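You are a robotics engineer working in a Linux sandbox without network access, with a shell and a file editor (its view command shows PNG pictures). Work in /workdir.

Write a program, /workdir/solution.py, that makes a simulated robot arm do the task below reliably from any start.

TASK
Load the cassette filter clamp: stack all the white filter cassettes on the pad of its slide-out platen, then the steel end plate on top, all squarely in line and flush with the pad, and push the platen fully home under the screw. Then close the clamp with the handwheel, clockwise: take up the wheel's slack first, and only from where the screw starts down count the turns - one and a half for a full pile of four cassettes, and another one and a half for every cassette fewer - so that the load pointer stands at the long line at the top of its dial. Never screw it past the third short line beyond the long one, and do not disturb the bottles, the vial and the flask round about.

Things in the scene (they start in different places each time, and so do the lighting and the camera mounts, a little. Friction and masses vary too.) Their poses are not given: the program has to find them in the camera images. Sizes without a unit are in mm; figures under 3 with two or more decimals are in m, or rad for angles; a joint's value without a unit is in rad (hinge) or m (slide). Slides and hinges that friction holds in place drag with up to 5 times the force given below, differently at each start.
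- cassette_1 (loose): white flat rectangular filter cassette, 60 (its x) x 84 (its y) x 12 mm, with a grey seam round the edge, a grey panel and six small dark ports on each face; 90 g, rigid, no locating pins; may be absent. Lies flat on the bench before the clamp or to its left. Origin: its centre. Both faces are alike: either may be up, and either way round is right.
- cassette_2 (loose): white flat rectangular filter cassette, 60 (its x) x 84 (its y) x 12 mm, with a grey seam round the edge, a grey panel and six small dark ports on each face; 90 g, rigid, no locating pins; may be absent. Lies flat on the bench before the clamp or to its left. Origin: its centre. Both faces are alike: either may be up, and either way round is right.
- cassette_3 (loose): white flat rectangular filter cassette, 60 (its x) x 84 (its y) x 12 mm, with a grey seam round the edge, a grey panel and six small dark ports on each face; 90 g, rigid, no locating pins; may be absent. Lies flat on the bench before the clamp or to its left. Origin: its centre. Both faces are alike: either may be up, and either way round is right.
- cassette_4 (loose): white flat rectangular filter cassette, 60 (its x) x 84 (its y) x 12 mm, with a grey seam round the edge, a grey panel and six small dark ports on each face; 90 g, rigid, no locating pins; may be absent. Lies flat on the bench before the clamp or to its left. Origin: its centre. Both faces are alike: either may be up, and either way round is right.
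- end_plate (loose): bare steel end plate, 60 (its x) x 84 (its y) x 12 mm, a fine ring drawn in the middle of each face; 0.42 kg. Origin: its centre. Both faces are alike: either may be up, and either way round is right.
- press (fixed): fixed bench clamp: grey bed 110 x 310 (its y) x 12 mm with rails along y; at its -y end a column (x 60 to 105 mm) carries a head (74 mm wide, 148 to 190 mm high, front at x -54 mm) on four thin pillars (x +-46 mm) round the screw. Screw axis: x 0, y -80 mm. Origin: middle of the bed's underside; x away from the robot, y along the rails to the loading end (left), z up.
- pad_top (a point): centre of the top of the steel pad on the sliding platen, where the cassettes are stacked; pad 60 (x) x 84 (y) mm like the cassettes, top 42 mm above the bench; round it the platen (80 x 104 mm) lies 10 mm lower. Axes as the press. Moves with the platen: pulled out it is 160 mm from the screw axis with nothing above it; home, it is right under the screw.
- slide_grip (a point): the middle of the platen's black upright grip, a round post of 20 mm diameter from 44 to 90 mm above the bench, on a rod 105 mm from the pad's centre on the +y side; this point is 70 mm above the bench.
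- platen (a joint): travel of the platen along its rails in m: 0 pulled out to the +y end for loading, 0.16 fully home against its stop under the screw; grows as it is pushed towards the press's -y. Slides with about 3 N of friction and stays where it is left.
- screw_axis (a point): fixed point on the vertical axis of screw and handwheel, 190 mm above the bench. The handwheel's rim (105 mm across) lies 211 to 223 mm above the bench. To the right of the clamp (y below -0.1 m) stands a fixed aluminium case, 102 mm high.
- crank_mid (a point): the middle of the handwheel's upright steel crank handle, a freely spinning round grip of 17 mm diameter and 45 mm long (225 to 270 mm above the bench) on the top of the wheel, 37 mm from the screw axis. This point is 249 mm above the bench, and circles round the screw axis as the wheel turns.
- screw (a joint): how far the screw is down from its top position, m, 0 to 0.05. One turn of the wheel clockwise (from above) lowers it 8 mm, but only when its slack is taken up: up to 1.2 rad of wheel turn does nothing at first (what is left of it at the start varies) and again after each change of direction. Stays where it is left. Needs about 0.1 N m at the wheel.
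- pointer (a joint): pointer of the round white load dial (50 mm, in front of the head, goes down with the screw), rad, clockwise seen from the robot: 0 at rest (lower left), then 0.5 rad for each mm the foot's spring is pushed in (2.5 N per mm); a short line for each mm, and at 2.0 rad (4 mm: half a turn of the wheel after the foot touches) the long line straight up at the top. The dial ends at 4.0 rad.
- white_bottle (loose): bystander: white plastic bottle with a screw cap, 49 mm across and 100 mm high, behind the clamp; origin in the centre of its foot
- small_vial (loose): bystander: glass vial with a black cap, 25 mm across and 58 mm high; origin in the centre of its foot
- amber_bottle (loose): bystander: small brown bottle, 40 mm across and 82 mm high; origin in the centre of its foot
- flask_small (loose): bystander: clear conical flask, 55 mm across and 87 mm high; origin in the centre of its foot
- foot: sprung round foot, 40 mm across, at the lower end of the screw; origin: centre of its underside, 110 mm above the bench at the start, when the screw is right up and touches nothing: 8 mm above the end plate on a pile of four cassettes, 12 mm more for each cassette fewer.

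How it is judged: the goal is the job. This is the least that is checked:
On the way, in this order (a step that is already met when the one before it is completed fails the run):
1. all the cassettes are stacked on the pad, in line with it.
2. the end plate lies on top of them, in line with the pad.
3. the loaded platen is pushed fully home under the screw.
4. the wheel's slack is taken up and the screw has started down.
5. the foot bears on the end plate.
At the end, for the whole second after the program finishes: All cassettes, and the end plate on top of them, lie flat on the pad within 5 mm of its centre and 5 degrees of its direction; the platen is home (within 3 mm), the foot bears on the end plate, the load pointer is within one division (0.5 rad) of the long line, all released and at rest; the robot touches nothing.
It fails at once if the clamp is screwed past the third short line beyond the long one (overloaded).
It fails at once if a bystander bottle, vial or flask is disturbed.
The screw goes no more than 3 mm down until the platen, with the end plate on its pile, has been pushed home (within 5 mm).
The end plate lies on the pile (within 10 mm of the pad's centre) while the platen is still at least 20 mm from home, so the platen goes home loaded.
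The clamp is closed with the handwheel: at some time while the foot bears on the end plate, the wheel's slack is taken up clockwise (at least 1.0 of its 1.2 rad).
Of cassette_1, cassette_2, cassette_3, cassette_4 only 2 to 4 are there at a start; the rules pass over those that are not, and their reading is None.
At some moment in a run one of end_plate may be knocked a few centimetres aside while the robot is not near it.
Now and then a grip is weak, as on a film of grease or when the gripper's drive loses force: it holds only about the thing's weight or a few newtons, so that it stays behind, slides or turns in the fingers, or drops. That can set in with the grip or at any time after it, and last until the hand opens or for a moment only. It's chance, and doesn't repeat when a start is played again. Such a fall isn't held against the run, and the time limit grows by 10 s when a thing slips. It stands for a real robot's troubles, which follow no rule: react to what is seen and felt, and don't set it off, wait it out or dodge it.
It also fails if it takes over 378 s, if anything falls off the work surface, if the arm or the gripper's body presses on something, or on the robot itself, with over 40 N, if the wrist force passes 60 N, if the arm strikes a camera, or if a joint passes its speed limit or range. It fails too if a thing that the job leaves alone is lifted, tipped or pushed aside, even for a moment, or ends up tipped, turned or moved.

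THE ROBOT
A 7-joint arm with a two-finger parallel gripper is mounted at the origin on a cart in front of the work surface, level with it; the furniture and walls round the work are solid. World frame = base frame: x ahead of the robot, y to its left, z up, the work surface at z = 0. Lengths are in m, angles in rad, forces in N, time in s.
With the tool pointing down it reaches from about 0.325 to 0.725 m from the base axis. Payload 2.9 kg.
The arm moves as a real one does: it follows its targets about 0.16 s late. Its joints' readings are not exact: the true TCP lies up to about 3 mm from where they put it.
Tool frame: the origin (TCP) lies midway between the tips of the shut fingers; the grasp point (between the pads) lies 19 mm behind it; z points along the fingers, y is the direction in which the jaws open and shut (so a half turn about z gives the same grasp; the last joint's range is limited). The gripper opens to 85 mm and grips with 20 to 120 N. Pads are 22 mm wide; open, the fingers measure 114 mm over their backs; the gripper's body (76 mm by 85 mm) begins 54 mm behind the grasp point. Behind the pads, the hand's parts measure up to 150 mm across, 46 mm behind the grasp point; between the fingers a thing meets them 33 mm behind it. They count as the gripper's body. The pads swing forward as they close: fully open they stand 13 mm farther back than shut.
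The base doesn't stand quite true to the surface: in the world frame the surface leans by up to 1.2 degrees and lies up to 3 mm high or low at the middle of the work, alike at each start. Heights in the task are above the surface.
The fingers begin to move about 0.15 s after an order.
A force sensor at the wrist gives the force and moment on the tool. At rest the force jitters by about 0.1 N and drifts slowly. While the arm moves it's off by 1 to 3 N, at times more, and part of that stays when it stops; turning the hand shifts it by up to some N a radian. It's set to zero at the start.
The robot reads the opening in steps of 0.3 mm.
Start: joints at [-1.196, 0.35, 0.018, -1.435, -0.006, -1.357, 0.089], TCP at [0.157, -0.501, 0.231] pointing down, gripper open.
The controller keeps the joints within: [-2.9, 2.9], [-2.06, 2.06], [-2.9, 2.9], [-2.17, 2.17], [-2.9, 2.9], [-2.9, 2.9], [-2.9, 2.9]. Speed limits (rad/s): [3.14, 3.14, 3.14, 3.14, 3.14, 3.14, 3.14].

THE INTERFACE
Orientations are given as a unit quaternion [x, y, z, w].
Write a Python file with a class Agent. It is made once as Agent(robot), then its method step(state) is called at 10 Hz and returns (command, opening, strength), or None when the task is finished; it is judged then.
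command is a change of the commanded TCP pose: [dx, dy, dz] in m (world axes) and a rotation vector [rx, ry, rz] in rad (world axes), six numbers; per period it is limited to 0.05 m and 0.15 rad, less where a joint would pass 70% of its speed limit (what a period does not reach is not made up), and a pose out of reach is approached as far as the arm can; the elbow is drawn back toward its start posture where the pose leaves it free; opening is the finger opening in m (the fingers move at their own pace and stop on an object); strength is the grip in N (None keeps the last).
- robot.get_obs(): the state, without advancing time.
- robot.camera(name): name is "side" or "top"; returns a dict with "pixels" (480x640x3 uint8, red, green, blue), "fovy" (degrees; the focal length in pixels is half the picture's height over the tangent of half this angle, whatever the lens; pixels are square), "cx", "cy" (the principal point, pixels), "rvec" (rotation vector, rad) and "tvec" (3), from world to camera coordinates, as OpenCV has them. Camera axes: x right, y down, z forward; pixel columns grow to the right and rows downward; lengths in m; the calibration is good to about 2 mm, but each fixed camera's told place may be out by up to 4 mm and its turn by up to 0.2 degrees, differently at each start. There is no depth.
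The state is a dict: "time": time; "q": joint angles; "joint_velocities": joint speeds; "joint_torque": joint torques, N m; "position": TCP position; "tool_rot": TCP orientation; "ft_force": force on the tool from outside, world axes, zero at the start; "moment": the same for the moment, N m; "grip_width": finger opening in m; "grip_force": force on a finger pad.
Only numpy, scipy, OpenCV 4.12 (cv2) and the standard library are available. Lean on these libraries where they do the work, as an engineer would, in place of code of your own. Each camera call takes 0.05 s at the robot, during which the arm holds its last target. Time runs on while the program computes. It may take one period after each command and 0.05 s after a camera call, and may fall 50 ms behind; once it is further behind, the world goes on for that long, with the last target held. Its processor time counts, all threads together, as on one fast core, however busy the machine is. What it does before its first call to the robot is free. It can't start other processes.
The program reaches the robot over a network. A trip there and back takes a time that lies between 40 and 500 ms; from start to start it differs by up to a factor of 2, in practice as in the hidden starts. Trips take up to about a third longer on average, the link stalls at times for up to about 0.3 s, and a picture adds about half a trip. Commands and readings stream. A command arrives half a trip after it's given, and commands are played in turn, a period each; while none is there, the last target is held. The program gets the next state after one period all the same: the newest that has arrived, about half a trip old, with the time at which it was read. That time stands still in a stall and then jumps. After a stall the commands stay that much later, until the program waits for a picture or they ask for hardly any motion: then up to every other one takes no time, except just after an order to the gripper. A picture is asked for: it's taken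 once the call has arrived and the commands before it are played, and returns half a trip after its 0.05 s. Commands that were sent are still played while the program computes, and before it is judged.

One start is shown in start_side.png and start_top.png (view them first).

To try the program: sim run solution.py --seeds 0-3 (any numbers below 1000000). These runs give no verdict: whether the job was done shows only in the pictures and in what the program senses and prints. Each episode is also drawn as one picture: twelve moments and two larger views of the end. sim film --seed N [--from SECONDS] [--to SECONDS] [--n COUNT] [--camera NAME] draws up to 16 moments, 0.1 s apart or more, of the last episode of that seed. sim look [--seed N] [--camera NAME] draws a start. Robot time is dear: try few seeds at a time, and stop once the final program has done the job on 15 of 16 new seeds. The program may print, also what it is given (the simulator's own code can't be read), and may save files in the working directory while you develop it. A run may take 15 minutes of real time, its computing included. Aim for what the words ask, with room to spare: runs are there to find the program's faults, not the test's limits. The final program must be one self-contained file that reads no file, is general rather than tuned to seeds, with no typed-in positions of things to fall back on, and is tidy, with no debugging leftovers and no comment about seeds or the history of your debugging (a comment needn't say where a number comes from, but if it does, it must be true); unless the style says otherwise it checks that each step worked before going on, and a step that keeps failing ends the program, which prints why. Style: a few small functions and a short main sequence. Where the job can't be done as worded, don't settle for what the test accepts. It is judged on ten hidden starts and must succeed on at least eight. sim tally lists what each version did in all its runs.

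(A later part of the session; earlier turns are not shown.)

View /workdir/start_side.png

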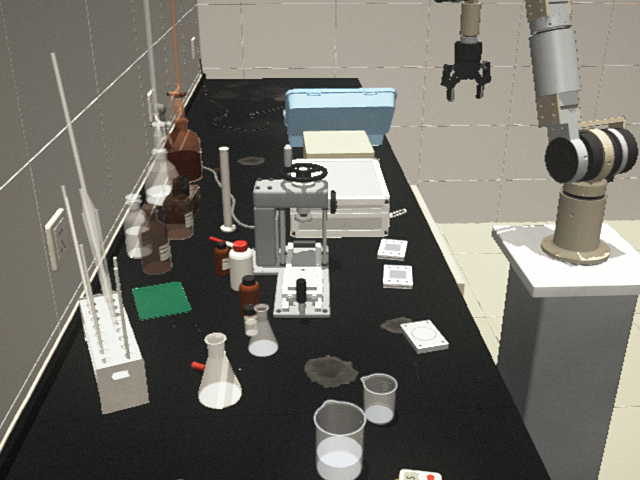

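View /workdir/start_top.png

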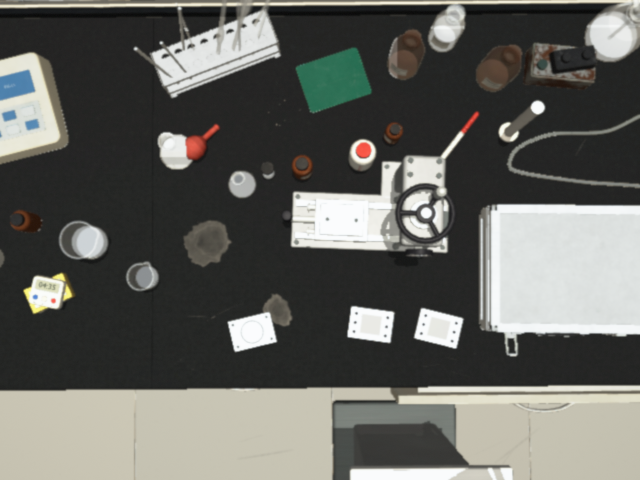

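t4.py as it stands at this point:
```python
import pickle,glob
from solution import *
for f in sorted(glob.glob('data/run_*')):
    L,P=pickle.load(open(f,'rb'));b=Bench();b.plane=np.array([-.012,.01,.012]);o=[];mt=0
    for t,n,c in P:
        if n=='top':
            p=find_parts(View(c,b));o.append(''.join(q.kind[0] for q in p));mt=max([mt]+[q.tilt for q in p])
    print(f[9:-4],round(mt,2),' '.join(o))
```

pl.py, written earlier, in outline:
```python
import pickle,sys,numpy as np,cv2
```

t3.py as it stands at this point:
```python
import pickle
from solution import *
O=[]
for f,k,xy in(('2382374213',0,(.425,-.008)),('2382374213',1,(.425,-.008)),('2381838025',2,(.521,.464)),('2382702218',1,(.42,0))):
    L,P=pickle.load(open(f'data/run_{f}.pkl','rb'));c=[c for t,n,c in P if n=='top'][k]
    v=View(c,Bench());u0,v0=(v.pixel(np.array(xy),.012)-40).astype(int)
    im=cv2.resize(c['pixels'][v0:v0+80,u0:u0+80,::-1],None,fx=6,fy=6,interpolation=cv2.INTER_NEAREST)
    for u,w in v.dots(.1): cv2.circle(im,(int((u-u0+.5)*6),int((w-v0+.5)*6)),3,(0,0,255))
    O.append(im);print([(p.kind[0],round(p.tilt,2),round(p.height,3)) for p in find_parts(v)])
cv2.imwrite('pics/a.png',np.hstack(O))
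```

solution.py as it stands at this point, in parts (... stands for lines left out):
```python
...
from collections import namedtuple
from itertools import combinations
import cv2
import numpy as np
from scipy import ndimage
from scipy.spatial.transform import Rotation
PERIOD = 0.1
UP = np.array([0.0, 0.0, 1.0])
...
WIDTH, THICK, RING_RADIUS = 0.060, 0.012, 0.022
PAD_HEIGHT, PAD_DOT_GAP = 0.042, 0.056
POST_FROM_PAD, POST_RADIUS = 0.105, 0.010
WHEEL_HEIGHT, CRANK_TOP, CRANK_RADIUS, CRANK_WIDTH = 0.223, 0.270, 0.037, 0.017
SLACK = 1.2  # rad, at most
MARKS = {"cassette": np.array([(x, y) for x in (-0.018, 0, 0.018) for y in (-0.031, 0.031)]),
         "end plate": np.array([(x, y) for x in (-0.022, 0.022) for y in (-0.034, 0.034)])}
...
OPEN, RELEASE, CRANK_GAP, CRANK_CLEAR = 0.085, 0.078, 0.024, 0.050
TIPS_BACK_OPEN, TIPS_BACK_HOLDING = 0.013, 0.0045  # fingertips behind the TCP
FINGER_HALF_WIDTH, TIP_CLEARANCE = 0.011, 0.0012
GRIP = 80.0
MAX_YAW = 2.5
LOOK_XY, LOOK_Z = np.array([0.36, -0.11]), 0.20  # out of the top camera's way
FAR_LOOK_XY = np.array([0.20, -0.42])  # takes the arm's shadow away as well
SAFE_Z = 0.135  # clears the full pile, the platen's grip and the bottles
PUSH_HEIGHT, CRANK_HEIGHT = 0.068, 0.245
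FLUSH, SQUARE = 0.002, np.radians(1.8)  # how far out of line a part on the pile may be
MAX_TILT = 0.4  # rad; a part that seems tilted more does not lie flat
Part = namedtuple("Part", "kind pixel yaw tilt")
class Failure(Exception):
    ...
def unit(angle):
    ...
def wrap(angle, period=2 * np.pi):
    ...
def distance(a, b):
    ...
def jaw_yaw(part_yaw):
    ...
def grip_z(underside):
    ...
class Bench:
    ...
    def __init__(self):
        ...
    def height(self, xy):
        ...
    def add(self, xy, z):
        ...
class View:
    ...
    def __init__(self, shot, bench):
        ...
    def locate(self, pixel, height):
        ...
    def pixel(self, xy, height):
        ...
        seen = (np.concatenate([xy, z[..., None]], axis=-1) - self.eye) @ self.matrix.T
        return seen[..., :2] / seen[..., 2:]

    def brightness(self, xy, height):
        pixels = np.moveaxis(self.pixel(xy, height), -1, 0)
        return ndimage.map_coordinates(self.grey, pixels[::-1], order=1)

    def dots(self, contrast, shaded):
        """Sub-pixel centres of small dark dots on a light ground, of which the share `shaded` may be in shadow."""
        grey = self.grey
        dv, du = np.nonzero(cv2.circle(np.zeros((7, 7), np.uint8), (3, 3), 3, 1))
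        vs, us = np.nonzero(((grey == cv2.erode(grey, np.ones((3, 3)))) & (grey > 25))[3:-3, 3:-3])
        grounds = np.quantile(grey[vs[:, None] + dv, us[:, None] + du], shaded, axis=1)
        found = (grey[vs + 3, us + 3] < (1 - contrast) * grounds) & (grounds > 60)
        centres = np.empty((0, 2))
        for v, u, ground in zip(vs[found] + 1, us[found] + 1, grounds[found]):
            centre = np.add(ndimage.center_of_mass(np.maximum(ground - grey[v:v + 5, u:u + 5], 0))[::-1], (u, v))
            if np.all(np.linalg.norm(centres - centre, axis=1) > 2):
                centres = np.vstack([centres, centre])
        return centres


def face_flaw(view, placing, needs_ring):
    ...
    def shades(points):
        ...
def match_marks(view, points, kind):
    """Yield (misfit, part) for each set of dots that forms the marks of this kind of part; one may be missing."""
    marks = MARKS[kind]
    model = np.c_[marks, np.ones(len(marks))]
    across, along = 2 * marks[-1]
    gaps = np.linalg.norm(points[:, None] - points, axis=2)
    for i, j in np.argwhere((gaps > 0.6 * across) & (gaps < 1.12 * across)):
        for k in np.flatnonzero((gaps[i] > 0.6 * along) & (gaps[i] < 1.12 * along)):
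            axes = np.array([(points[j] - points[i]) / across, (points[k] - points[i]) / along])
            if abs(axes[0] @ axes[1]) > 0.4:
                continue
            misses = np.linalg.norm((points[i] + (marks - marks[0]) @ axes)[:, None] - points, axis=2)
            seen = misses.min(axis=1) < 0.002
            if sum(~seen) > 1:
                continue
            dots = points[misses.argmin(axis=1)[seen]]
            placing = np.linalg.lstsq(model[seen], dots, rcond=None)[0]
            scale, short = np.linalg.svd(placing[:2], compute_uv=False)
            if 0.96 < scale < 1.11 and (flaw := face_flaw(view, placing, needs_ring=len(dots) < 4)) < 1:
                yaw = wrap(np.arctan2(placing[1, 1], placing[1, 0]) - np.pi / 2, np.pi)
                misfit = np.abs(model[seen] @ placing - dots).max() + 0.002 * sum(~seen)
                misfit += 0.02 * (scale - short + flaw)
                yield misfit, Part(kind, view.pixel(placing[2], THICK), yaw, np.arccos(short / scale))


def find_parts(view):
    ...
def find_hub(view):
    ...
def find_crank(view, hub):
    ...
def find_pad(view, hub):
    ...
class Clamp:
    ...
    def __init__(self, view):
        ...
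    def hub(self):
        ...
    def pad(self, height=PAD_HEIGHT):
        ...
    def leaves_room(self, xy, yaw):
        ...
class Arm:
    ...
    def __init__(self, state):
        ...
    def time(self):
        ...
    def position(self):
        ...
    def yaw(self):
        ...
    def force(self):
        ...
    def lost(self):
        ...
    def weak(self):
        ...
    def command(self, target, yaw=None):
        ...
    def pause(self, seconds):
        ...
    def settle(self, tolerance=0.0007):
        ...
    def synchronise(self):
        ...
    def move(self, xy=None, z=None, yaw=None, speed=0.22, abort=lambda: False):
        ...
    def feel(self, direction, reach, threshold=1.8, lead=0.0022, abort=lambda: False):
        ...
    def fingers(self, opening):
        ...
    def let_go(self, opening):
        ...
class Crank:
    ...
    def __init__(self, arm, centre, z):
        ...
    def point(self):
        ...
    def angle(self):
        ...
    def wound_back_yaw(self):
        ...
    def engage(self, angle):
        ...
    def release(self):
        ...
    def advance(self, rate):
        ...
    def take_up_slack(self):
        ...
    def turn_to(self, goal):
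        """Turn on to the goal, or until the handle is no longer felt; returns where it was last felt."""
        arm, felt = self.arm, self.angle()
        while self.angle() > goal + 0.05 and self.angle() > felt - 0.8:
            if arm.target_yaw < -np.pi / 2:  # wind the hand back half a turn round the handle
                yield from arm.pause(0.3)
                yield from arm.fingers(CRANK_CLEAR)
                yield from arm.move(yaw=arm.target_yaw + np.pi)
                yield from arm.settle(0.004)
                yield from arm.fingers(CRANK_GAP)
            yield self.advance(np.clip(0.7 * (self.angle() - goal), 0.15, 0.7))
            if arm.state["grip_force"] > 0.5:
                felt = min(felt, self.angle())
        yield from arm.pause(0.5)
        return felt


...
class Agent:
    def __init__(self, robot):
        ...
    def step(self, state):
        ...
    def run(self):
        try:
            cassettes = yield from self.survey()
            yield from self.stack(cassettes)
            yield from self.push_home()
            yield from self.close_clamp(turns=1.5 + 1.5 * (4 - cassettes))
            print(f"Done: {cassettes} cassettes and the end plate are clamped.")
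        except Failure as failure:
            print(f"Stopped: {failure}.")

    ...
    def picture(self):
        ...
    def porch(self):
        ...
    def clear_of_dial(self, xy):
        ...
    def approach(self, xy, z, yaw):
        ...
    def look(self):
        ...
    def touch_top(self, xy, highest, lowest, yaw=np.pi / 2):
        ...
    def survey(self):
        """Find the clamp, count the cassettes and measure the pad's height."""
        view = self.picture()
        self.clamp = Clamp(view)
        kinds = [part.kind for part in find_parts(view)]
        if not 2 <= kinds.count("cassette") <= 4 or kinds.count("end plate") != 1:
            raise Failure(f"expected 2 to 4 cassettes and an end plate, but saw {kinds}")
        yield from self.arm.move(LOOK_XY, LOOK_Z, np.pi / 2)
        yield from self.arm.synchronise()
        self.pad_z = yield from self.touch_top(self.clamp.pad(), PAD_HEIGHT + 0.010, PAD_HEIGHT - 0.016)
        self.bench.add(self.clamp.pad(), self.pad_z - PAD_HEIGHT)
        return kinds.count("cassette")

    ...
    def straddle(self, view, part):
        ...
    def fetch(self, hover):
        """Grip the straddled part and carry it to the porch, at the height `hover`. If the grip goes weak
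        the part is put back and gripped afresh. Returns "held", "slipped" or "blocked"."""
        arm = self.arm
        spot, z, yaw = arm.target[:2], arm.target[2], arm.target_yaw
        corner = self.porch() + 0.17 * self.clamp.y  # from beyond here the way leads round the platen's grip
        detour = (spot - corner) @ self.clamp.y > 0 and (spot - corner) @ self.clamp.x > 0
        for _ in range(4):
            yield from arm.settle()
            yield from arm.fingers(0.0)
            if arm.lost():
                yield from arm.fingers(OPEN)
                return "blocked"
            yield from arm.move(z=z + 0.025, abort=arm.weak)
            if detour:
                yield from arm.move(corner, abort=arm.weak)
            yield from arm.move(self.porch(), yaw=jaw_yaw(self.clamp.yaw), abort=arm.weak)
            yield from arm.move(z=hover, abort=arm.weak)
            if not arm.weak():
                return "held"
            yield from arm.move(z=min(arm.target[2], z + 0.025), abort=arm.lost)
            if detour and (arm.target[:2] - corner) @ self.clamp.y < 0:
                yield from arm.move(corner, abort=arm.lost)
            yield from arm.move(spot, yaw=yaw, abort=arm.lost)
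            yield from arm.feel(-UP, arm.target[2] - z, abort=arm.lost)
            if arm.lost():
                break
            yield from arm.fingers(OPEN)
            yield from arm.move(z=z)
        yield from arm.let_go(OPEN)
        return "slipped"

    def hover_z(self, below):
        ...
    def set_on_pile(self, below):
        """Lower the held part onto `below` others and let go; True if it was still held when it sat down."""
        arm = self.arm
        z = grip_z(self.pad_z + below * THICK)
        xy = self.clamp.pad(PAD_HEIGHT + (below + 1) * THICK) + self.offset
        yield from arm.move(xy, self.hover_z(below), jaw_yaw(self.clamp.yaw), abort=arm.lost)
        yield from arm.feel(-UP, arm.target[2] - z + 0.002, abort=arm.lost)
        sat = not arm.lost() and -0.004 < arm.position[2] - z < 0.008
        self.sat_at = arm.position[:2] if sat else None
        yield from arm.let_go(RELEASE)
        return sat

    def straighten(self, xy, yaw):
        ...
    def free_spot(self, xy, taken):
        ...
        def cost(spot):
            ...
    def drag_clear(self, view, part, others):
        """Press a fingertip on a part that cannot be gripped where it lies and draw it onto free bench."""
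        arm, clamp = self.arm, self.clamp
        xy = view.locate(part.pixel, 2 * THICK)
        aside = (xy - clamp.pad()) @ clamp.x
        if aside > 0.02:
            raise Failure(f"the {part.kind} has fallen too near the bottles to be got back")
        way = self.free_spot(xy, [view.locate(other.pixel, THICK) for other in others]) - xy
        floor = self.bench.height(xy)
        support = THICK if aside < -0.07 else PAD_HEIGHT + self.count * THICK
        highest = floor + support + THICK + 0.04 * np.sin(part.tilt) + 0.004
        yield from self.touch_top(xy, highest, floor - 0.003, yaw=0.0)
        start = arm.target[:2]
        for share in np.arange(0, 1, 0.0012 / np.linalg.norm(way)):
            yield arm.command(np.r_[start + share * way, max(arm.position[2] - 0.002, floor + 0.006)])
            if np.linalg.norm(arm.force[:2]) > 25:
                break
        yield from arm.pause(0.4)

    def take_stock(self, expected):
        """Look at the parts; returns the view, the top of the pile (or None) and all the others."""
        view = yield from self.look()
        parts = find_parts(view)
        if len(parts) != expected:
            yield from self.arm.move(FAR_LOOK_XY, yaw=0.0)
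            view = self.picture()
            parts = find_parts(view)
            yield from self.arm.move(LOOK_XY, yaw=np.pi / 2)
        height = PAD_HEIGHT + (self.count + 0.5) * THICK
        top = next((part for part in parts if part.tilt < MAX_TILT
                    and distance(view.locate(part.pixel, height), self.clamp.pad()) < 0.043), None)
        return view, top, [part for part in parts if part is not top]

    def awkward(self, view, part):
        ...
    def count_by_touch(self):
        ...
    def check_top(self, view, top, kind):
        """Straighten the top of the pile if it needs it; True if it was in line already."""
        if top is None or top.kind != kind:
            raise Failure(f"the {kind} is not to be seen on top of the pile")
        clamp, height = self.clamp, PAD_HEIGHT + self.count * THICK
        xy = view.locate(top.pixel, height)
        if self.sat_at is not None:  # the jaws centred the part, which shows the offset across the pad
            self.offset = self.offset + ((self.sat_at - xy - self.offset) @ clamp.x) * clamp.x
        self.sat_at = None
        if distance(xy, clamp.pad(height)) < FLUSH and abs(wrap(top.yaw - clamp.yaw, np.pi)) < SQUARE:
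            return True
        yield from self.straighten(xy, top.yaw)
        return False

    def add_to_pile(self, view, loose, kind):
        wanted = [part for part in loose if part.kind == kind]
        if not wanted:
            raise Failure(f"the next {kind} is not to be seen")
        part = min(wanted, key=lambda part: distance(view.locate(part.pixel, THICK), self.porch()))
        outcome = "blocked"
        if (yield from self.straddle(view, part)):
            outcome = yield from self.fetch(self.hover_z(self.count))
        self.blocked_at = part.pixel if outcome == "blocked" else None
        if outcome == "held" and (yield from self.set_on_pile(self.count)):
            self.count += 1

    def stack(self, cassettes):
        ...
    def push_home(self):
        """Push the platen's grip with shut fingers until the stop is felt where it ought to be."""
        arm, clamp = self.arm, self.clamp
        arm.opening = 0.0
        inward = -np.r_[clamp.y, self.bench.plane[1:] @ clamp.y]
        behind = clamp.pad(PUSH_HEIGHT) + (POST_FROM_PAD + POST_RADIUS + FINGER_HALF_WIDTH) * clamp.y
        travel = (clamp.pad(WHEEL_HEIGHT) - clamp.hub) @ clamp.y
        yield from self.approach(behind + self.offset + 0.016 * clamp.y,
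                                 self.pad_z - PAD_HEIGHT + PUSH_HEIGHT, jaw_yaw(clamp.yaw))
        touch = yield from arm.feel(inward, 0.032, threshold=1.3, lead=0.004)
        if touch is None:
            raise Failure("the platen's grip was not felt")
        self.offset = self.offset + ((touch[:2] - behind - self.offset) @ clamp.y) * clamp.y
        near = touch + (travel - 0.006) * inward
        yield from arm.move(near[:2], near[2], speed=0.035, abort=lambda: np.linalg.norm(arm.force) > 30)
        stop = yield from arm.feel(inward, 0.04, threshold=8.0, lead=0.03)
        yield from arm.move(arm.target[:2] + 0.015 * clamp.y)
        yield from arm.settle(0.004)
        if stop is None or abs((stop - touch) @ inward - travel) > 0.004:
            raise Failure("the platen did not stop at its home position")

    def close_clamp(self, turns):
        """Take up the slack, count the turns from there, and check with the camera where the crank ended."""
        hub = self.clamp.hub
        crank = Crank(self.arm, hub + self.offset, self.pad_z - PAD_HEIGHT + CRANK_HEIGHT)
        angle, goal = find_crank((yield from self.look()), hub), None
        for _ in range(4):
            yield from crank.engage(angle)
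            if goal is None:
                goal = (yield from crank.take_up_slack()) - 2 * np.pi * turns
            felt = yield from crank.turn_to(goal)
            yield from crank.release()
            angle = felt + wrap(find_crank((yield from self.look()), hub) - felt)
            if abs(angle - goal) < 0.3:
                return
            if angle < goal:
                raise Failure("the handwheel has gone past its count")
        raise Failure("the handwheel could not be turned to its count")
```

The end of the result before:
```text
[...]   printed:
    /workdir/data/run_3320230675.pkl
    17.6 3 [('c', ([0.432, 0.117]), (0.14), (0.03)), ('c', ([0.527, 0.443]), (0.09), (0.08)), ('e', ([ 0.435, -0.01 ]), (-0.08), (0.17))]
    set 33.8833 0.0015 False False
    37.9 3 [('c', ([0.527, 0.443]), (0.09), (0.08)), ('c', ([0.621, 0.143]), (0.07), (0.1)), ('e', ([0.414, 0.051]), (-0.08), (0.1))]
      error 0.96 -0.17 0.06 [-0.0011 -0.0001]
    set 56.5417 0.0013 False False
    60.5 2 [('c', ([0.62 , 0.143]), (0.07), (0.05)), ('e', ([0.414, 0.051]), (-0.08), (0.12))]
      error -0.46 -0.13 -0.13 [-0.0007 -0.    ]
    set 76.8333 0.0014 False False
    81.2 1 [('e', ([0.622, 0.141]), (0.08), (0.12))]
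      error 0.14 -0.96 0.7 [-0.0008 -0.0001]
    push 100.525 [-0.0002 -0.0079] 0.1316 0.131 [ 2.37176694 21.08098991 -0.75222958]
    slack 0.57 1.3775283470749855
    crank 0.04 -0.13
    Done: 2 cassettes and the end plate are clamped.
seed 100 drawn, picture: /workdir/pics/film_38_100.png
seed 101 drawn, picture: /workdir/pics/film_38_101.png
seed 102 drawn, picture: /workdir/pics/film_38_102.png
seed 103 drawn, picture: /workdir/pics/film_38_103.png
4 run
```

```bash
cd /workdir; python3 - <<'E'
s=open('work.py').read()
def rep(a,b):
    global s
    assert s.count(a)==1,a
    s=s.replace(a,b)
rep('''            if 0.96 < scale < 1.11 and (flaw := face_flaw(view, placing, needs_ring=len(dots) < 4)) < 1:
''','''            doubtful = kind == "end plate" and (not seen.all() or short < 0.975 * scale)
            if 0.96 < scale < 1.11 and (flaw := face_flaw(view, placing, needs_ring=doubtful)) < 1:
''')
rep("self.angle() > goal + 0.05","self.angle() > goal + 0.1")
open('work.py','w').write(s)
E
grep -v '#DBG' work.py > solution.py; python3 t4.py | grep -c 'e[c]*e'
cat > t7.py <<'E'
import pickle,sys,numpy as np,cv2
from pl import plot
from scipy import ndimage as ni
out=[];S=[]
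for f in sys.argv[1:]:
    L,P=pickle.load(open(f,'rb'));L=[l for l in L if l['tag'] in('close_clamp/turn_to','close_clamp/take_up_slack','close_clamp/turn_to/pause')]
    G=lambda k:np.array([l[k] for l in L]);p=G('position');T=G('target');g=G('grip_force')
    c=np.linalg.lstsq(np.c_[2*T[:,:2],np.ones(len(T))],(T[:,:2]**2).sum(1),rcond=None)[0][:2]
    d=p[:,:2]-c;a=np.unwrap(np.arctan2(d[:,1],d[:,0]));a=a[-1]-a;r=np.hypot(*d.T)*1e3-37
    print(f,'radial',r.min().round(1),r.max().round(1),'q7',abs(G('q')[:,6]).max().round(2))
    x=np.arange(-6.2,-.3,.05);gi=lambda x:np.array([np.median(g[abs(a-k)<.12]) for k in x])
    if a[0]<-14:S.append(gi(x)-gi(x-2*np.pi))
    # dial descent
    sh=[c for t,n,c in P if n=='side']
cv2.imwrite('pics/a.png',plot(S[:4]+[np.clip(x+np.pi,0,9)*.055],x+7,h=600,lim=(-.1,.3)))
E
python3 t7.py data/run_3320* data/run_781004566.pkl
```

View /workdir/pics/a.png

```text
0
data/run_3320091218.pkl radial -3.7 4.8 q7 2.12
data/run_3320218500.pkl radial -3.7 5.1 q7 2.08
data/run_3320230675.pkl radial -3.2 5.2 q7 2.44
data/run_3320344488.pkl radial -3.3 5.1 q7 2.5
data/run_781004566.pkl radial -3.2 9.0 q7 2.5
numpy/_core/fromnumeric.py:3860: RuntimeWarning: Mean of empty slice.
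  return _methods._mean(a, axis=axis, dtype=dtype,
numpy/_core/_methods.py:144: RuntimeWarning: invalid value encountered in scalar divide
  ret = ret.dtype.type(ret / rcount)
/workdir/pl.py:11: RuntimeWarning: invalid value encountered in cast
  cv2.polylines(im,[np.c_[X,(hi-s)/(hi-lo)*(h-1)].astype('i4')],False,c)
```

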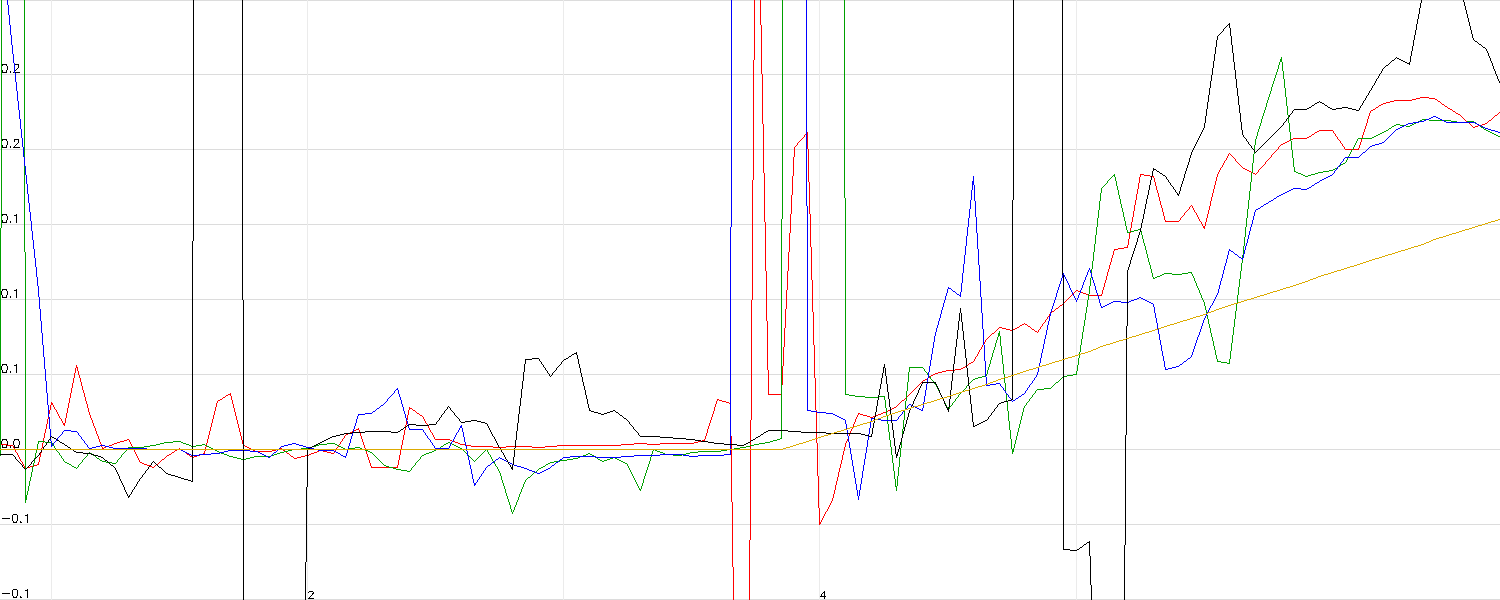

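```bash
cd /workdir; grep -v '#DBG' work.py > solution.py; python3 - <<'E'
s=open('solution.py').read()
def rep(a,b):
    global s
    assert s.count(a)==1,a
    s=s.replace(a,b)
rep('''            print(f"Done: {cassettes} cassettes and the end plate are clamped.")
''','''            self.say(f"done: {cassettes} cassettes and the end plate are clamped")
''')
rep('''            print(f"Stopped: {failure}.")
''','''            self.say(f"STOPPED: {failure}")

    def say(self, message):
        print(f"{self.arm.time:5.1f} s  {message}")
''')
rep('''        kinds = [part.kind for part in find_parts(view)]
''','''        parts = find_parts(view)
        kinds = [part.kind for part in parts]
        self.say("found " + ", ".join(view.describe(part) for part in parts))
''')
rep('''    def dots(self, contrast''','''    def describe(self, part):
        return "{} at ({:.2f}, {:.2f})".format(part.kind, *self.locate(part.pixel, THICK))

    def dots(self, contrast''')
rep('''                return "held"
''','''                return "held"
            self.say("the grip went weak")
''')
rep('''        self.blocked_at = part.pixel if''','''        self.say(f"{view.describe(part)}: {outcome}")
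        self.blocked_at = part.pixel if''')
rep('''        highest = floor + support''','''        self.say(f"dragging the {view.describe(part)} clear")
        highest = floor + support''')
rep('''        if distance(xy, clamp.pad(height)) < FLUSH and abs(wrap(top.yaw - clamp.yaw, np.pi)) < SQUARE:
''','''        shift, twist = distance(xy, clamp.pad(height)), abs(wrap(top.yaw - clamp.yaw, np.pi))
        self.say(f"layer {self.count} lies {1000 * shift:.1f} mm and {np.degrees(twist):.1f} degrees out of line")
        if shift < FLUSH and twist < SQUARE:
''')
rep('''            raise Failure("the platen did not stop at its home position")
''','''            raise Failure("the platen did not stop at its home position")
        self.say(f"platen at its stop after {1000 * (stop - touch) @ inward:.1f} mm of an expected {1000 * travel:.1f}")
''')
rep('''                goal = (yield from crank.take_up_slack()) - 2 * np.pi * turns
''','''                onset = yield from crank.take_up_slack()
                goal = onset - 2 * np.pi * turns
                self.say(f"the screw started down after {angle - onset:.2f} rad of slack")
''')
rep('''            if abs(angle - goal) < 0.3:
''','''            self.say(f"the wheel has made {(onset - angle) / (2 * np.pi):.2f} of {turns} turns")
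            if abs(angle - goal) < 0.3:
''')
rep('''        yield from arm.let_go(RELEASE)
''','''        if arm.weak():
            self.say("the part was dropped over the clamp" if arm.lost() else "the grip went weak over the clamp")
        yield from arm.let_go(RELEASE)
''')
open('solution.py','w').write(s)
E
cat solution.py; awk 'length>120' solution.py
```

```text
"""Load the cassette filter clamp, push its platen home and close it with the handwheel."""
from collections import namedtuple
from itertools import combinations

import cv2
import numpy as np
from scipy import ndimage
from scipy.spatial.transform import Rotation

PERIOD = 0.1
UP = np.array([0.0, 0.0, 1.0])

# Parts and clamp (m); heights are above the bench.
WIDTH, THICK, RING_RADIUS = 0.060, 0.012, 0.022
PAD_HEIGHT, PAD_DOT_GAP = 0.042, 0.056
POST_FROM_PAD, POST_RADIUS = 0.105, 0.010
WHEEL_HEIGHT, CRANK_TOP, CRANK_RADIUS, CRANK_WIDTH = 0.223, 0.270, 0.037, 0.017
SLACK = 1.2  # rad, at most
MARKS = {"cassette": np.array([(x, y) for x in (-0.018, 0, 0.018) for y in (-0.031, 0.031)]),
         "end plate": np.array([(x, y) for x in (-0.022, 0.022) for y in (-0.034, 0.034)])}

# Hand (m, N, rad).
OPEN, RELEASE, CRANK_GAP, CRANK_CLEAR = 0.085, 0.078, 0.024, 0.050
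TIPS_BACK_OPEN, TIPS_BACK_HOLDING = 0.013, 0.0045  # fingertips behind the TCP
FINGER_HALF_WIDTH, TIP_CLEARANCE = 0.011, 0.0012
GRIP = 80.0
MAX_YAW = 2.5
LOOK_XY, LOOK_Z = np.array([0.36, -0.11]), 0.20  # out of the top camera's way
FAR_LOOK_XY = np.array([0.20, -0.42])  # takes the arm's shadow away as well
SAFE_Z = 0.135  # clears the full pile, the platen's grip and the bottles
PUSH_HEIGHT, CRANK_HEIGHT = 0.068, 0.245

FLUSH, SQUARE = 0.002, np.radians(1.8)  # how far out of line a part on the pile may be
MAX_TILT = 0.4  # rad; a part that seems tilted more does not lie flat

Part = namedtuple("Part", "kind pixel yaw tilt")


class Failure(Exception):
    """A step that cannot be made to work."""


def unit(angle):
    return np.array([np.cos(angle), np.sin(angle)])


def wrap(angle, period=2 * np.pi):
    return (angle + period / 2) % period - period / 2


def distance(a, b):
    return np.linalg.norm(a - b)


def jaw_yaw(part_yaw):
    """Hand yaw that closes the jaws across a part's width and is within the last joint's range."""
    return wrap(part_yaw + 0.35, np.pi) - 0.35 + np.pi / 2


def grip_z(underside):
    """TCP z at which the fingertips end just above the underside of the part they hold."""
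    return underside + TIP_CLEARANCE - TIPS_BACK_HOLDING


# ---------------------------------------------------------------- seeing

class Bench:
    """The work surface as a plane, fitted to the places where it has been touched."""

    def __init__(self):
        self.touches, self.plane = [], np.zeros(3)

    def height(self, xy):
        return self.plane @ (1.0, xy[0], xy[1])

    def add(self, xy, z):
        self.touches.append((1.0, xy[0], xy[1], z))
        rows = np.vstack([self.touches, [0, 0.03, 0, 0], [0, 0, 0.03, 0]])  # weak pull to level
        self.plane = np.linalg.lstsq(rows[:, :3], rows[:, 3], rcond=None)[0]


class View:
    """A camera picture with its geometry."""

    def __init__(self, shot, bench):
        self.grey = shot["pixels"].mean(axis=2).astype(np.float32)
        focal = self.grey.shape[0] / 2 / np.tan(np.radians(shot["fovy"]) / 2)
        matrix = np.array([[focal, 0, shot["cx"]], [0, focal, shot["cy"]], [0, 0, 1]])
        turn = Rotation.from_rotvec(shot["rvec"]).as_matrix()
        self.matrix, self.eye, self.bench = matrix @ turn, -turn.T @ shot["tvec"], bench

    def locate(self, pixel, height):
        """World xy of what is seen at a pixel and lies at a height above the bench."""
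        ray = np.linalg.solve(self.matrix, (*pixel, 1.0))
        reach = (self.bench.height(self.eye) + height - self.eye[2]) / (ray[2] - self.bench.plane[1:] @ ray[:2])
        return (self.eye + reach * ray)[:2]

    def pixel(self, xy, height):
        xy = np.asarray(xy)
        z = self.bench.plane[0] + xy @ self.bench.plane[1:] + height
        seen = (np.concatenate([xy, z[..., None]], axis=-1) - self.eye) @ self.matrix.T
        return seen[..., :2] / seen[..., 2:]

    def brightness(self, xy, height):
        pixels = np.moveaxis(self.pixel(xy, height), -1, 0)
        return ndimage.map_coordinates(self.grey, pixels[::-1], order=1)

    def describe(self, part):
        return "{} at ({:.2f}, {:.2f})".format(part.kind, *self.locate(part.pixel, THICK))

    def dots(self, contrast, shaded):
        """Sub-pixel centres of small dark dots on a light ground, of which the share `shaded` may be in shadow."""
        grey = self.grey
        dv, du = np.nonzero(cv2.circle(np.zeros((7, 7), np.uint8), (3, 3), 3, 1))
        vs, us = np.nonzero(((grey == cv2.erode(grey, np.ones((3, 3)))) & (grey > 25))[3:-3, 3:-3])
        grounds = np.quantile(grey[vs[:, None] + dv, us[:, None] + du], shaded, axis=1)
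        found = (grey[vs + 3, us + 3] < (1 - contrast) * grounds) & (grounds > 60)
        centres = np.empty((0, 2))
        for v, u, ground in zip(vs[found] + 1, us[found] + 1, grounds[found]):
            centre = np.add(ndimage.center_of_mass(np.maximum(ground - grey[v:v + 5, u:u + 5], 0))[::-1], (u, v))
            if np.all(np.linalg.norm(centres - centre, axis=1) > 2):
                centres = np.vstack([centres, centre])
        return centres


def face_flaw(view, placing, needs_ring):
    """How uneven the rim of a guessed part looks; 1 if bench shows in it or a needed ring is not there."""
    def shades(points):
        return view.brightness(points @ placing[:2] + placing[2], THICK)

    rim = shades(np.array([(x, y) for x in (-0.024, 0.024) for y in np.linspace(-0.026, 0.026, 19)]))
    circle = unit(np.radians(np.arange(0, 360, 10))).T
    inner, ring, outer = (shades((RING_RADIUS + step) * circle) for step in (-0.0035, 0, 0.0035))
    has_ring = np.mean(ring < 0.985 * np.minimum(inner, outer)) > 0.6
    if rim.min() < 0.36 * rim.max() or needs_ring and not has_ring:
        return 1.0
    return 1 - rim.mean() / rim.max()


def match_marks(view, points, kind):
    """Yield (misfit, part) for each set of dots that forms the marks of this kind of part; one may be missing."""
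    marks = MARKS[kind]
    model = np.c_[marks, np.ones(len(marks))]
    across, along = 2 * marks[-1]
    gaps = np.linalg.norm(points[:, None] - points, axis=2)
    for i, j in np.argwhere((gaps > 0.6 * across) & (gaps < 1.12 * across)):
        for k in np.flatnonzero((gaps[i] > 0.6 * along) & (gaps[i] < 1.12 * along)):
            axes = np.array([(points[j] - points[i]) / across, (points[k] - points[i]) / along])
            if abs(axes[0] @ axes[1]) > 0.4:
                continue
            misses = np.linalg.norm((points[i] + (marks - marks[0]) @ axes)[:, None] - points, axis=2)
            seen = misses.min(axis=1) < 0.002
            if sum(~seen) > 1:
                continue
            dots = points[misses.argmin(axis=1)[seen]]
            placing = np.linalg.lstsq(model[seen], dots, rcond=None)[0]
            scale, short = np.linalg.svd(placing[:2], compute_uv=False)
            doubtful = kind == "end plate" and (not seen.all() or short < 0.975 * scale)
            if 0.96 < scale < 1.11 and (flaw := face_flaw(view, placing, needs_ring=doubtful)) < 1:
                yaw = wrap(np.arctan2(placing[1, 1], placing[1, 0]) - np.pi / 2, np.pi)
                misfit = np.abs(model[seen] @ placing - dots).max() + 0.002 * sum(~seen)
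                misfit += 0.02 * (scale - short + flaw)
                yield misfit, Part(kind, view.pixel(placing[2], THICK), yaw, np.arccos(short / scale))


def find_parts(view):
    """The cassettes and the end plate within the arm's reach, each known by its marks."""
    points = np.array([view.locate(dot, THICK) for dot in view.dots(0.1, shaded=0.0)])
    points = points[np.linalg.norm(points, axis=1) < 0.8]
    parts = []
    for _, part in sorted((match for kind in MARKS for match in match_marks(view, points, kind)), key=lambda m: m[0]):
        if all(distance(view.locate(part.pixel, THICK), view.locate(p.pixel, THICK)) > 0.03 for p in parts):
            parts.append(part)
    return parts


def find_hub(view):
    """Pixel of the handwheel's hub: a bright cap in a black boss, inside a black rim."""
    step = 0.001
    grid = np.stack(np.meshgrid(np.arange(0.3, 0.8, step), np.arange(-0.3, 0.4, step), indexing="ij"), axis=-1)
    radius = np.hypot(*np.mgrid[-52:53, -52:53]) * step
    wheel = ((radius < 0.009) + 0.5 * ((radius > 0.017) & (radius < 0.041))).astype(np.float32)
    scene = np.log(view.brightness(grid, WHEEL_HEIGHT) + 20)
    details = [image - cv2.GaussianBlur(image, (0, 0), 6) for image in (scene, wheel)]
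    score = cv2.matchTemplate(*details, cv2.TM_CCOEFF_NORMED)
    if score.max() < 0.3:
        raise Failure("the handwheel is not to be seen")
    i, j = np.add(np.unravel_index(score.argmax(), score.shape), 52)
    near = grid[i - 12:i + 13, j - 12:j + 13]
    cap = view.brightness(near, WHEEL_HEIGHT) * (radius[40:65, 40:65] < 0.0125)
    return view.pixel(near[cap > 0.6 * cap.max()].mean(axis=0), WHEEL_HEIGHT)


def find_crank(view, hub):
    """Angle of the crank round the hub: it stands on the one spoke that has a bright end."""
    angles = np.radians(np.arange(360))
    rays = unit(angles).T
    spokes = sum(view.brightness(hub + r * rays, WHEEL_HEIGHT - 0.004) for r in (0.021, 0.024, 0.027))
    spokes = ndimage.gaussian_filter1d(np.log(spokes), 6, mode="wrap").reshape(3, 120).sum(axis=0)
    ends = sum(view.brightness(hub + CRANK_RADIUS * rays, z) for z in np.linspace(WHEEL_HEIGHT, CRANK_TOP, 5))
    return angles[max(range(spokes.argmin(), 360, 120), key=lambda i: ends[i])]


def find_pad(view, hub):
    """Pixels of the empty pad's two dots, which line up with the hub; the one nearer the screw comes first."""
    for shaded in (0.0, 0.5):
        dots = [(dot, view.locate(dot, PAD_HEIGHT) - hub) for dot in view.dots(0.15, shaded)]
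        dots = sorted((dot for dot in dots if 0.08 < np.linalg.norm(dot[1]) < 0.2), key=lambda dot: dot[1] @ dot[1])
        pairs = []
        for (near_pixel, near), (far_pixel, far) in combinations(dots, 2):
            middle, across = (near + far) / 2, (far - near)[::-1] * (1, -1) / PAD_DOT_GAP
            miss = 3 * abs(distance(near, far) - PAD_DOT_GAP) + abs(middle @ across)
            face = view.brightness(hub + middle + np.linspace(-0.024, 0.024, 13)[:, None] * across, PAD_HEIGHT)
            if miss < 0.009 and face.min() > 90:
                pairs.append((miss, near_pixel, far_pixel))
        if pairs:
            return min(pairs, key=lambda pair: pair[0])[1:]
    raise Failure("the empty pad is not to be seen at the loading end")


class Clamp:
    """Where the clamp stands, from the first picture and the bench as it is known by now."""

    def __init__(self, view):
        self.view, self.hub_pixel = view, find_hub(view)
        self.pad_pixels = find_pad(view, self.hub)
        near, far = (view.locate(dot, PAD_HEIGHT) for dot in self.pad_pixels)
        self.yaw = np.arctan2(*(far - near)[::-1]) - np.pi / 2
        self.x, self.y = unit(self.yaw), unit(self.yaw + np.pi / 2)

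    @property
    def hub(self):
        return self.view.locate(self.hub_pixel, WHEEL_HEIGHT)

    def pad(self, height=PAD_HEIGHT):
        """The point at this height on the pad's axis, which leans with the bench."""
        centre = self.view.locate(np.mean(self.pad_pixels, axis=0), PAD_HEIGHT)
        return centre - self.view.bench.plane[1:] * (height - PAD_HEIGHT)

    def leaves_room(self, xy, yaw):
        """Can open fingers stand on the bench either side of a part here without meeting the bed?"""
        corners = [xy + a * unit(yaw) + b * unit(yaw + np.pi / 2) - self.hub
                   for a in (-0.057, 0.057) for b in (-FINGER_HALF_WIDTH, FINGER_HALF_WIDTH)]
        return not any(abs(corner @ self.x) < 0.061 and -0.08 < corner @ self.y < 0.24 for corner in corners)


# ---------------------------------------------------------------- moving

class Arm:
    """Motions of the downward-pointing hand, as generators that yield one command a period."""

    def __init__(self, state):
        self.state, self.opening = state, OPEN
        self.target, self.target_yaw = self.position.copy(), self.yaw

    @property
    def time(self):
        return self.state["time"]

    @property
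    def position(self):
        return self.state["position"]

    @property
    def yaw(self):
        x_axis = Rotation.from_quat(self.state["tool_rot"]).as_matrix()[:, 0]
        return np.arctan2(x_axis[1], x_axis[0])

    @property
    def force(self):
        return self.state["ft_force"]

    def lost(self):
        """No part is held squarely between the fingers."""
        return not -0.005 < self.state["grip_width"] - WIDTH < 0.002

    def weak(self):
        return self.lost() or self.state["grip_force"] < GRIP / 2

    def command(self, target, yaw=None):
        yaw = self.target_yaw if yaw is None else yaw
        change = np.r_[target - self.target, 0, 0, yaw - self.target_yaw]
        self.target, self.target_yaw = np.array(target), yaw
        return change, self.opening, GRIP

    def pause(self, seconds):
        """Hold still; returns the mean force over the last readings."""
        end, forces = self.time + seconds, []
        while self.time < end:
            yield self.command(self.target)
            forces.append(self.force)
        return np.mean(forces[-3:], axis=0)

    def settle(self, tolerance=0.0007):
        end = self.time + 2.0
        while self.time < end and (distance(self.position, self.target) > tolerance
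                                   or abs(wrap(self.yaw - self.target_yaw)) > 0.02):
            yield self.command(self.target)

    def synchronise(self):
        """Make the tracked target agree with the readings at rest, and stand the hand upright."""
        yield from self.pause(1.8)
        self.target, self.target_yaw = self.position.copy(), self.yaw
        upright = Rotation.from_euler("xz", [np.pi, self.yaw])
        error = upright * Rotation.from_quat(self.state["tool_rot"]).inv()
        yield np.r_[0, 0, 0, error.as_rotvec()], self.opening, GRIP

    def move(self, xy=None, z=None, yaw=None, speed=0.22, abort=lambda: False):
        """Go in a straight line, starting and stopping smoothly; what is not given stays as it is."""
        start, start_yaw = self.target, self.target_yaw
        way = np.r_[start[:2] if xy is None else xy, start[2] if z is None else z] - start
        turn, length = 0.0 if yaw is None else yaw - start_yaw, np.linalg.norm(way)
        steps = int(np.ceil(max(length / speed, np.sqrt(6 * length / 0.8), abs(turn) / 0.95) / PERIOD))
        for t in np.linspace(0, 1, steps + 1)[1:]:
            if abort():
                return
            share = t * t * (3 - 2 * t)
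            yield self.command(start + share * way, start_yaw + share * turn)

    def feel(self, direction, reach, threshold=1.8, lead=0.0022, abort=lambda: False):
        """Creep until something resists; returns where, or None. The target never gets more than `lead`
        ahead of the reading, which keeps the contact force low whatever the link's delay."""
        yield from self.settle(0.002)
        rest = yield from self.pause(0.25)
< truncated lines 325-477 >
...0.02:
            yield from self.arm.move(self.porch(), SAFE_Z, yaw)
            yield from self.arm.move(xy)
        else:
            yield from self.arm.move(self.clear_of_dial(xy), 0.1, yaw)
            if distance(self.clear_of_dial(xy), xy) > 0:
                yield from self.arm.move(z=z + 0.005)
                yield from self.arm.move(xy)
        yield from self.arm.move(z=z)

    def look(self):
        """Take the hand out of the camera's way and take a picture."""
        arm = self.arm
        if distance(self.clear_of_dial(arm.target[:2]), arm.target[:2]) > 0:
            yield from arm.move(z=arm.target[2] + 0.025)
            yield from arm.move(self.clear_of_dial(arm.target[:2]))
        yield from arm.move(z=max(arm.target[2], SAFE_Z))
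        if (arm.target[:2] - self.porch()) @ self.clamp.x > 0.02:
            yield from arm.move(self.porch())
        yield from arm.move(LOOK_XY, LOOK_Z, np.pi / 2)
        yield from arm.settle(0.02)
        return self.picture()

    def touch_top(self, xy, highest, lowest, yaw=np.pi / 2):
        """Touch whatever is at xy with shut fingers; returns its z."""
        self.arm.opening = 0.0
        yield from self.approach(xy + self.offset, highest, self.clamp.yaw + yaw)
        contact = yield from self.arm.feel(-UP, highest - lowest)
        if contact is None:
            raise Failure("nothing was felt where the camera showed something")
        return contact[2]

    def survey(self):
        """Find the clamp, count the cassettes and measure the pad's height."""
        view = self.picture()
        self.clamp = Clamp(view)
        parts = find_parts(view)
        kinds = [part.kind for part in parts]
        self.say("found " + ", ".join(view.describe(part) for part in parts))
        if not 2 <= kinds.count("cassette") <= 4 or kinds.count("end plate") != 1:
            raise Failure(f"expected 2 to 4 cassettes and an end plate, but saw {kinds}")
        yield from self.arm.move(LOOK_XY, LOOK_Z, np.pi / 2)
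        yield from self.arm.synchronise()
        self.pad_z = yield from self.touch_top(self.clamp.pad(), PAD_HEIGHT + 0.010, PAD_HEIGHT - 0.016)
        self.bench.add(self.clamp.pad(), self.pad_z - PAD_HEIGHT)
        return kinds.count("cassette")

    # Stacking

    def straddle(self, view, part):
        """Stand the open fingers either side of a part on the bench; False if something is in the way."""
        arm = self.arm
        arm.opening = OPEN
        xy = view.locate(part.pixel, THICK) + self.offset
        expected = self.bench.height(xy)
        yield from self.approach(xy, expected + 0.016 - TIPS_BACK_OPEN, jaw_yaw(part.yaw))
        contact = yield from arm.feel(-UP, 0.030)
        if contact is None or contact[2] + TIPS_BACK_OPEN > expected + 0.007:
            return False
        floor = contact[2] + TIPS_BACK_OPEN
        self.bench.add(xy, floor)
        yield from arm.move(view.locate(part.pixel, THICK) + self.offset, grip_z(floor))
        return True

    def fetch(self, hover):
        """Grip the straddled part and carry it to the porch, at the height `hover`. If the grip goes weak
        the part is put back and gripped afresh. Returns "held", "slipped" or "blocked"."""
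        arm = self.arm
        spot, z, yaw = arm.target[:2], arm.target[2], arm.target_yaw
        corner = self.porch() + 0.17 * self.clamp.y  # from beyond here the way leads round the platen's grip
        detour = (spot - corner) @ self.clamp.y > 0 and (spot - corner) @ self.clamp.x > 0
        for _ in range(4):
            yield from arm.settle()
            yield from arm.fingers(0.0)
            if arm.lost():
                yield from arm.fingers(OPEN)
                return "blocked"
            yield from arm.move(z=z + 0.025, abort=arm.weak)
            if detour:
                yield from arm.move(corner, abort=arm.weak)
            yield from arm.move(self.porch(), yaw=jaw_yaw(self.clamp.yaw), abort=arm.weak)
            yield from arm.move(z=hover, abort=arm.weak)
            if not arm.weak():
                return "held"
            self.say("the grip went weak")
            yield from arm.move(z=min(arm.target[2], z + 0.025), abort=arm.lost)
            if detour and (arm.target[:2] - corner) @ self.clamp.y < 0:
                yield from arm.move(corner, abort=arm.lost)
            yield from arm.move(spot, yaw=yaw, abort=arm.lost)
            yield from arm.feel(-UP, arm.target[2] - z, abort=arm.lost)
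            if arm.lost():
                break
            yield from arm.fingers(OPEN)
            yield from arm.move(z=z)
        yield from arm.let_go(OPEN)
        return "slipped"

    def hover_z(self, below):
        return grip_z(self.pad_z + below * THICK) + 0.012

    def set_on_pile(self, below):
        """Lower the held part onto `below` others and let go; True if it was still held when it sat down."""
        arm = self.arm
        z = grip_z(self.pad_z + below * THICK)
        xy = self.clamp.pad(PAD_HEIGHT + (below + 1) * THICK) + self.offset
        yield from arm.move(xy, self.hover_z(below), jaw_yaw(self.clamp.yaw), abort=arm.lost)
        yield from arm.feel(-UP, arm.target[2] - z + 0.002, abort=arm.lost)
        sat = not arm.lost() and -0.004 < arm.position[2] - z < 0.008
        self.sat_at = arm.position[:2] if sat else None
        if arm.weak():
            self.say("the part was dropped over the clamp" if arm.lost() else "the grip went weak over the clamp")
        yield from arm.let_go(RELEASE)
        return sat

    def straighten(self, xy, yaw):
        """Lift the top part of the pile and set it down again in line."""
        arm, below = self.arm, self.count - 1
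        arm.opening = OPEN
        z = grip_z(self.pad_z + below * THICK) + 0.0005
        yield from self.approach(xy + self.offset, z + 0.006, jaw_yaw(yaw))
        if (yield from arm.feel(-UP, 0.006, threshold=3.0)) is not None:
            return
        for _ in range(3):
            yield from arm.settle()
            yield from arm.fingers(0.0)
            yield from arm.move(z=self.hover_z(below), abort=arm.weak)
            if not arm.weak():
                yield from self.set_on_pile(below)
                return
            yield from arm.feel(-UP, arm.target[2] - z, abort=arm.lost)
            if arm.lost():
                break
            yield from arm.fingers(OPEN)
            yield from arm.move(z=z)
        yield from arm.let_go(OPEN)

    def free_spot(self, xy, taken):
        """A place on the bench, a short way from xy, that is clear of the bed and of the other parts."""
        clamp = self.clamp
        spots = [xy + r * unit(a) for r in (0.05, 0.065, 0.08, 0.1, 0.13) for a in np.radians(np.arange(0, 360, 10))]
        spots = [spot for spot in spots if (spot - clamp.pad()) @ clamp.x < -0.145 and np.linalg.norm(spot) > 0.38]
        if not spots:
            raise Failure("there is no free bench near the fallen part")

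        def cost(spot):
            crowding = sum(max(0, 0.11 - distance(point, other)) for other in taken for point in (spot, (spot + xy) / 2))
            return distance(spot, xy) + 2 * crowding

        return min(spots, key=cost)

    def drag_clear(self, view, part, others):
        """Press a fingertip on a part that cannot be gripped where it lies and draw it onto free bench."""
        arm, clamp = self.arm, self.clamp
        xy = view.locate(part.pixel, 2 * THICK)
        aside = (xy - clamp.pad()) @ clamp.x
        if aside > 0.02:
            raise Failure(f"the {part.kind} has fallen too near the bottles to be got back")
        way = self.free_spot(xy, [view.locate(other.pixel, THICK) for other in others]) - xy
        floor = self.bench.height(xy)
        support = THICK if aside < -0.07 else PAD_HEIGHT + self.count * THICK
        self.say(f"dragging the {view.describe(part)} clear")
        highest = floor + support + THICK + 0.04 * np.sin(part.tilt) + 0.004
        yield from self.touch_top(xy, highest, floor - 0.003, yaw=0.0)
        start = arm.target[:2]
        for share in np.arange(0, 1, 0.0012 / np.linalg.norm(way)):
            yield arm.command(np.r_[start + share * way, max(arm.position[2] - 0.002, floor + 0.006)])
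            if np.linalg.norm(arm.force[:2]) > 25:
                break
        yield from arm.pause(0.4)

    def take_stock(self, expected):
        """Look at the parts; returns the view, the top of the pile (or None) and all the others."""
        view = yield from self.look()
        parts = find_parts(view)
        if len(parts) != expected:
            yield from self.arm.move(FAR_LOOK_XY, yaw=0.0)
            view = self.picture()
            parts = find_parts(view)
            yield from self.arm.move(LOOK_XY, yaw=np.pi / 2)
        height = PAD_HEIGHT + (self.count + 0.5) * THICK
        top = next((part for part in parts if part.tilt < MAX_TILT
                    and distance(view.locate(part.pixel, height), self.clamp.pad()) < 0.043), None)
        return view, top, [part for part in parts if part is not top]

    def awkward(self, view, part):
        """The part leans on something or leaves no room for the fingers."""
        return (part.tilt >= MAX_TILT or not self.clamp.leaves_room(view.locate(part.pixel, THICK), part.yaw)
                or self.blocked_at is not None and distance(part.pixel, self.blocked_at) < 5)

    def count_by_touch(self):
        top = yield from self.touch_top(self.clamp.pad(), self.pad_z + (self.count + 1.5) * THICK, self.pad_z - 0.004)
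        self.count = round((top - self.pad_z) / THICK)
        yield from self.look()

    def check_top(self, view, top, kind):
        """Straighten the top of the pile if it needs it; True if it was in line already."""
        if top is None or top.kind != kind:
            raise Failure(f"the {kind} is not to be seen on top of the pile")
        clamp, height = self.clamp, PAD_HEIGHT + self.count * THICK
        xy = view.locate(top.pixel, height)
        if self.sat_at is not None:  # the jaws centred the part, which shows the offset across the pad
            self.offset = self.offset + ((self.sat_at - xy - self.offset) @ clamp.x) * clamp.x
        self.sat_at = None
        shift, twist = distance(xy, clamp.pad(height)), abs(wrap(top.yaw - clamp.yaw, np.pi))
        self.say(f"layer {self.count} lies {1000 * shift:.1f} mm and {np.degrees(twist):.1f} degrees out of line")
        if shift < FLUSH and twist < SQUARE:
            return True
        yield from self.straighten(xy, top.yaw)
        return False

    def add_to_pile(self, view, loose, kind):
        wanted = [part for part in loose if part.kind == kind]
        if not wanted:
            raise Failure(f"the next {kind} is not to be seen")
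        part = min(wanted, key=lambda part: distance(view.locate(part.pixel, THICK), self.porch()))
        outcome = "blocked"
        if (yield from self.straddle(view, part)):
            outcome = yield from self.fetch(self.hover_z(self.count))
        self.say(f"{view.describe(part)}: {outcome}")
        self.blocked_at = part.pixel if outcome == "blocked" else None
        if outcome == "held" and (yield from self.set_on_pile(self.count)):
            self.count += 1

    def stack(self, cassettes):
        """Look, do the one thing that the pile needs next, and look again, until it is complete."""
        order = ["cassette"] * cassettes + ["end plate"]
        for _ in range(len(order) + 16):
            view, top, loose = yield from self.take_stock(len(order) - max(self.count - 1, 0))
            awkward = [part for part in loose if self.awkward(view, part)]
            if awkward:
                yield from self.drag_clear(view, awkward[0], [part for part in loose if part is not awkward[0]])
                self.sat_at = self.blocked_at = None
                continue
            if self.count + len(loose) != len(order):
                yield from self.count_by_touch()
            if self.count and not (yield from self.check_top(view, top, order[self.count - 1])):
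                continue
            if self.count == len(order):
                return
            yield from self.add_to_pile(view, loose, order[self.count])
        raise Failure("the pile could not be built in line")

    # Closing

    def push_home(self):
        """Push the platen's grip with shut fingers until the stop is felt where it ought to be."""
        arm, clamp = self.arm, self.clamp
        arm.opening = 0.0
        inward = -np.r_[clamp.y, self.bench.plane[1:] @ clamp.y]
        behind = clamp.pad(PUSH_HEIGHT) + (POST_FROM_PAD + POST_RADIUS + FINGER_HALF_WIDTH) * clamp.y
        travel = (clamp.pad(WHEEL_HEIGHT) - clamp.hub) @ clamp.y
        yield from self.approach(behind + self.offset + 0.016 * clamp.y,
                                 self.pad_z - PAD_HEIGHT + PUSH_HEIGHT, jaw_yaw(clamp.yaw))
        touch = yield from arm.feel(inward, 0.032, threshold=1.3, lead=0.004)
        if touch is None:
            raise Failure("the platen's grip was not felt")
        self.offset = self.offset + ((touch[:2] - behind - self.offset) @ clamp.y) * clamp.y
        near = touch + (travel - 0.006) * inward
        yield from arm.move(near[:2], near[2], speed=0.035, abort=lambda: np.linalg.norm(arm.force) > 30)
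        stop = yield from arm.feel(inward, 0.04, threshold=8.0, lead=0.03)
        yield from arm.move(arm.target[:2] + 0.015 * clamp.y)
        yield from arm.settle(0.004)
        if stop is None or abs((stop - touch) @ inward - travel) > 0.004:
            raise Failure("the platen did not stop at its home position")
        self.say(f"platen at its stop after {1000 * (stop - touch) @ inward:.1f} mm of an expected {1000 * travel:.1f}")

    def close_clamp(self, turns):
        """Take up the slack, count the turns from there, and check with the camera where the crank ended."""
        hub = self.clamp.hub
        crank = Crank(self.arm, hub + self.offset, self.pad_z - PAD_HEIGHT + CRANK_HEIGHT)
        angle, goal = find_crank((yield from self.look()), hub), None
        for _ in range(4):
            yield from crank.engage(angle)
            if goal is None:
                onset = yield from crank.take_up_slack()
                goal = onset - 2 * np.pi * turns
                self.say(f"the screw started down after {angle - onset:.2f} rad of slack")
            felt = yield from crank.turn_to(goal)
            yield from crank.release()
            angle = felt + wrap(find_crank((yield from self.look()), hub) - felt)
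            self.say(f"the wheel has made {(onset - angle) / (2 * np.pi):.2f} of {turns} turns")
            if abs(angle - goal) < 0.3:
                return
            if angle < goal:
                raise Failure("the handwheel has gone past its count")
        raise Failure("the handwheel could not be turned to its count")
            crowding = sum(max(0, 0.11 - distance(point, other)) for other in taken for point in (spot, (spot + xy) / 2))
```

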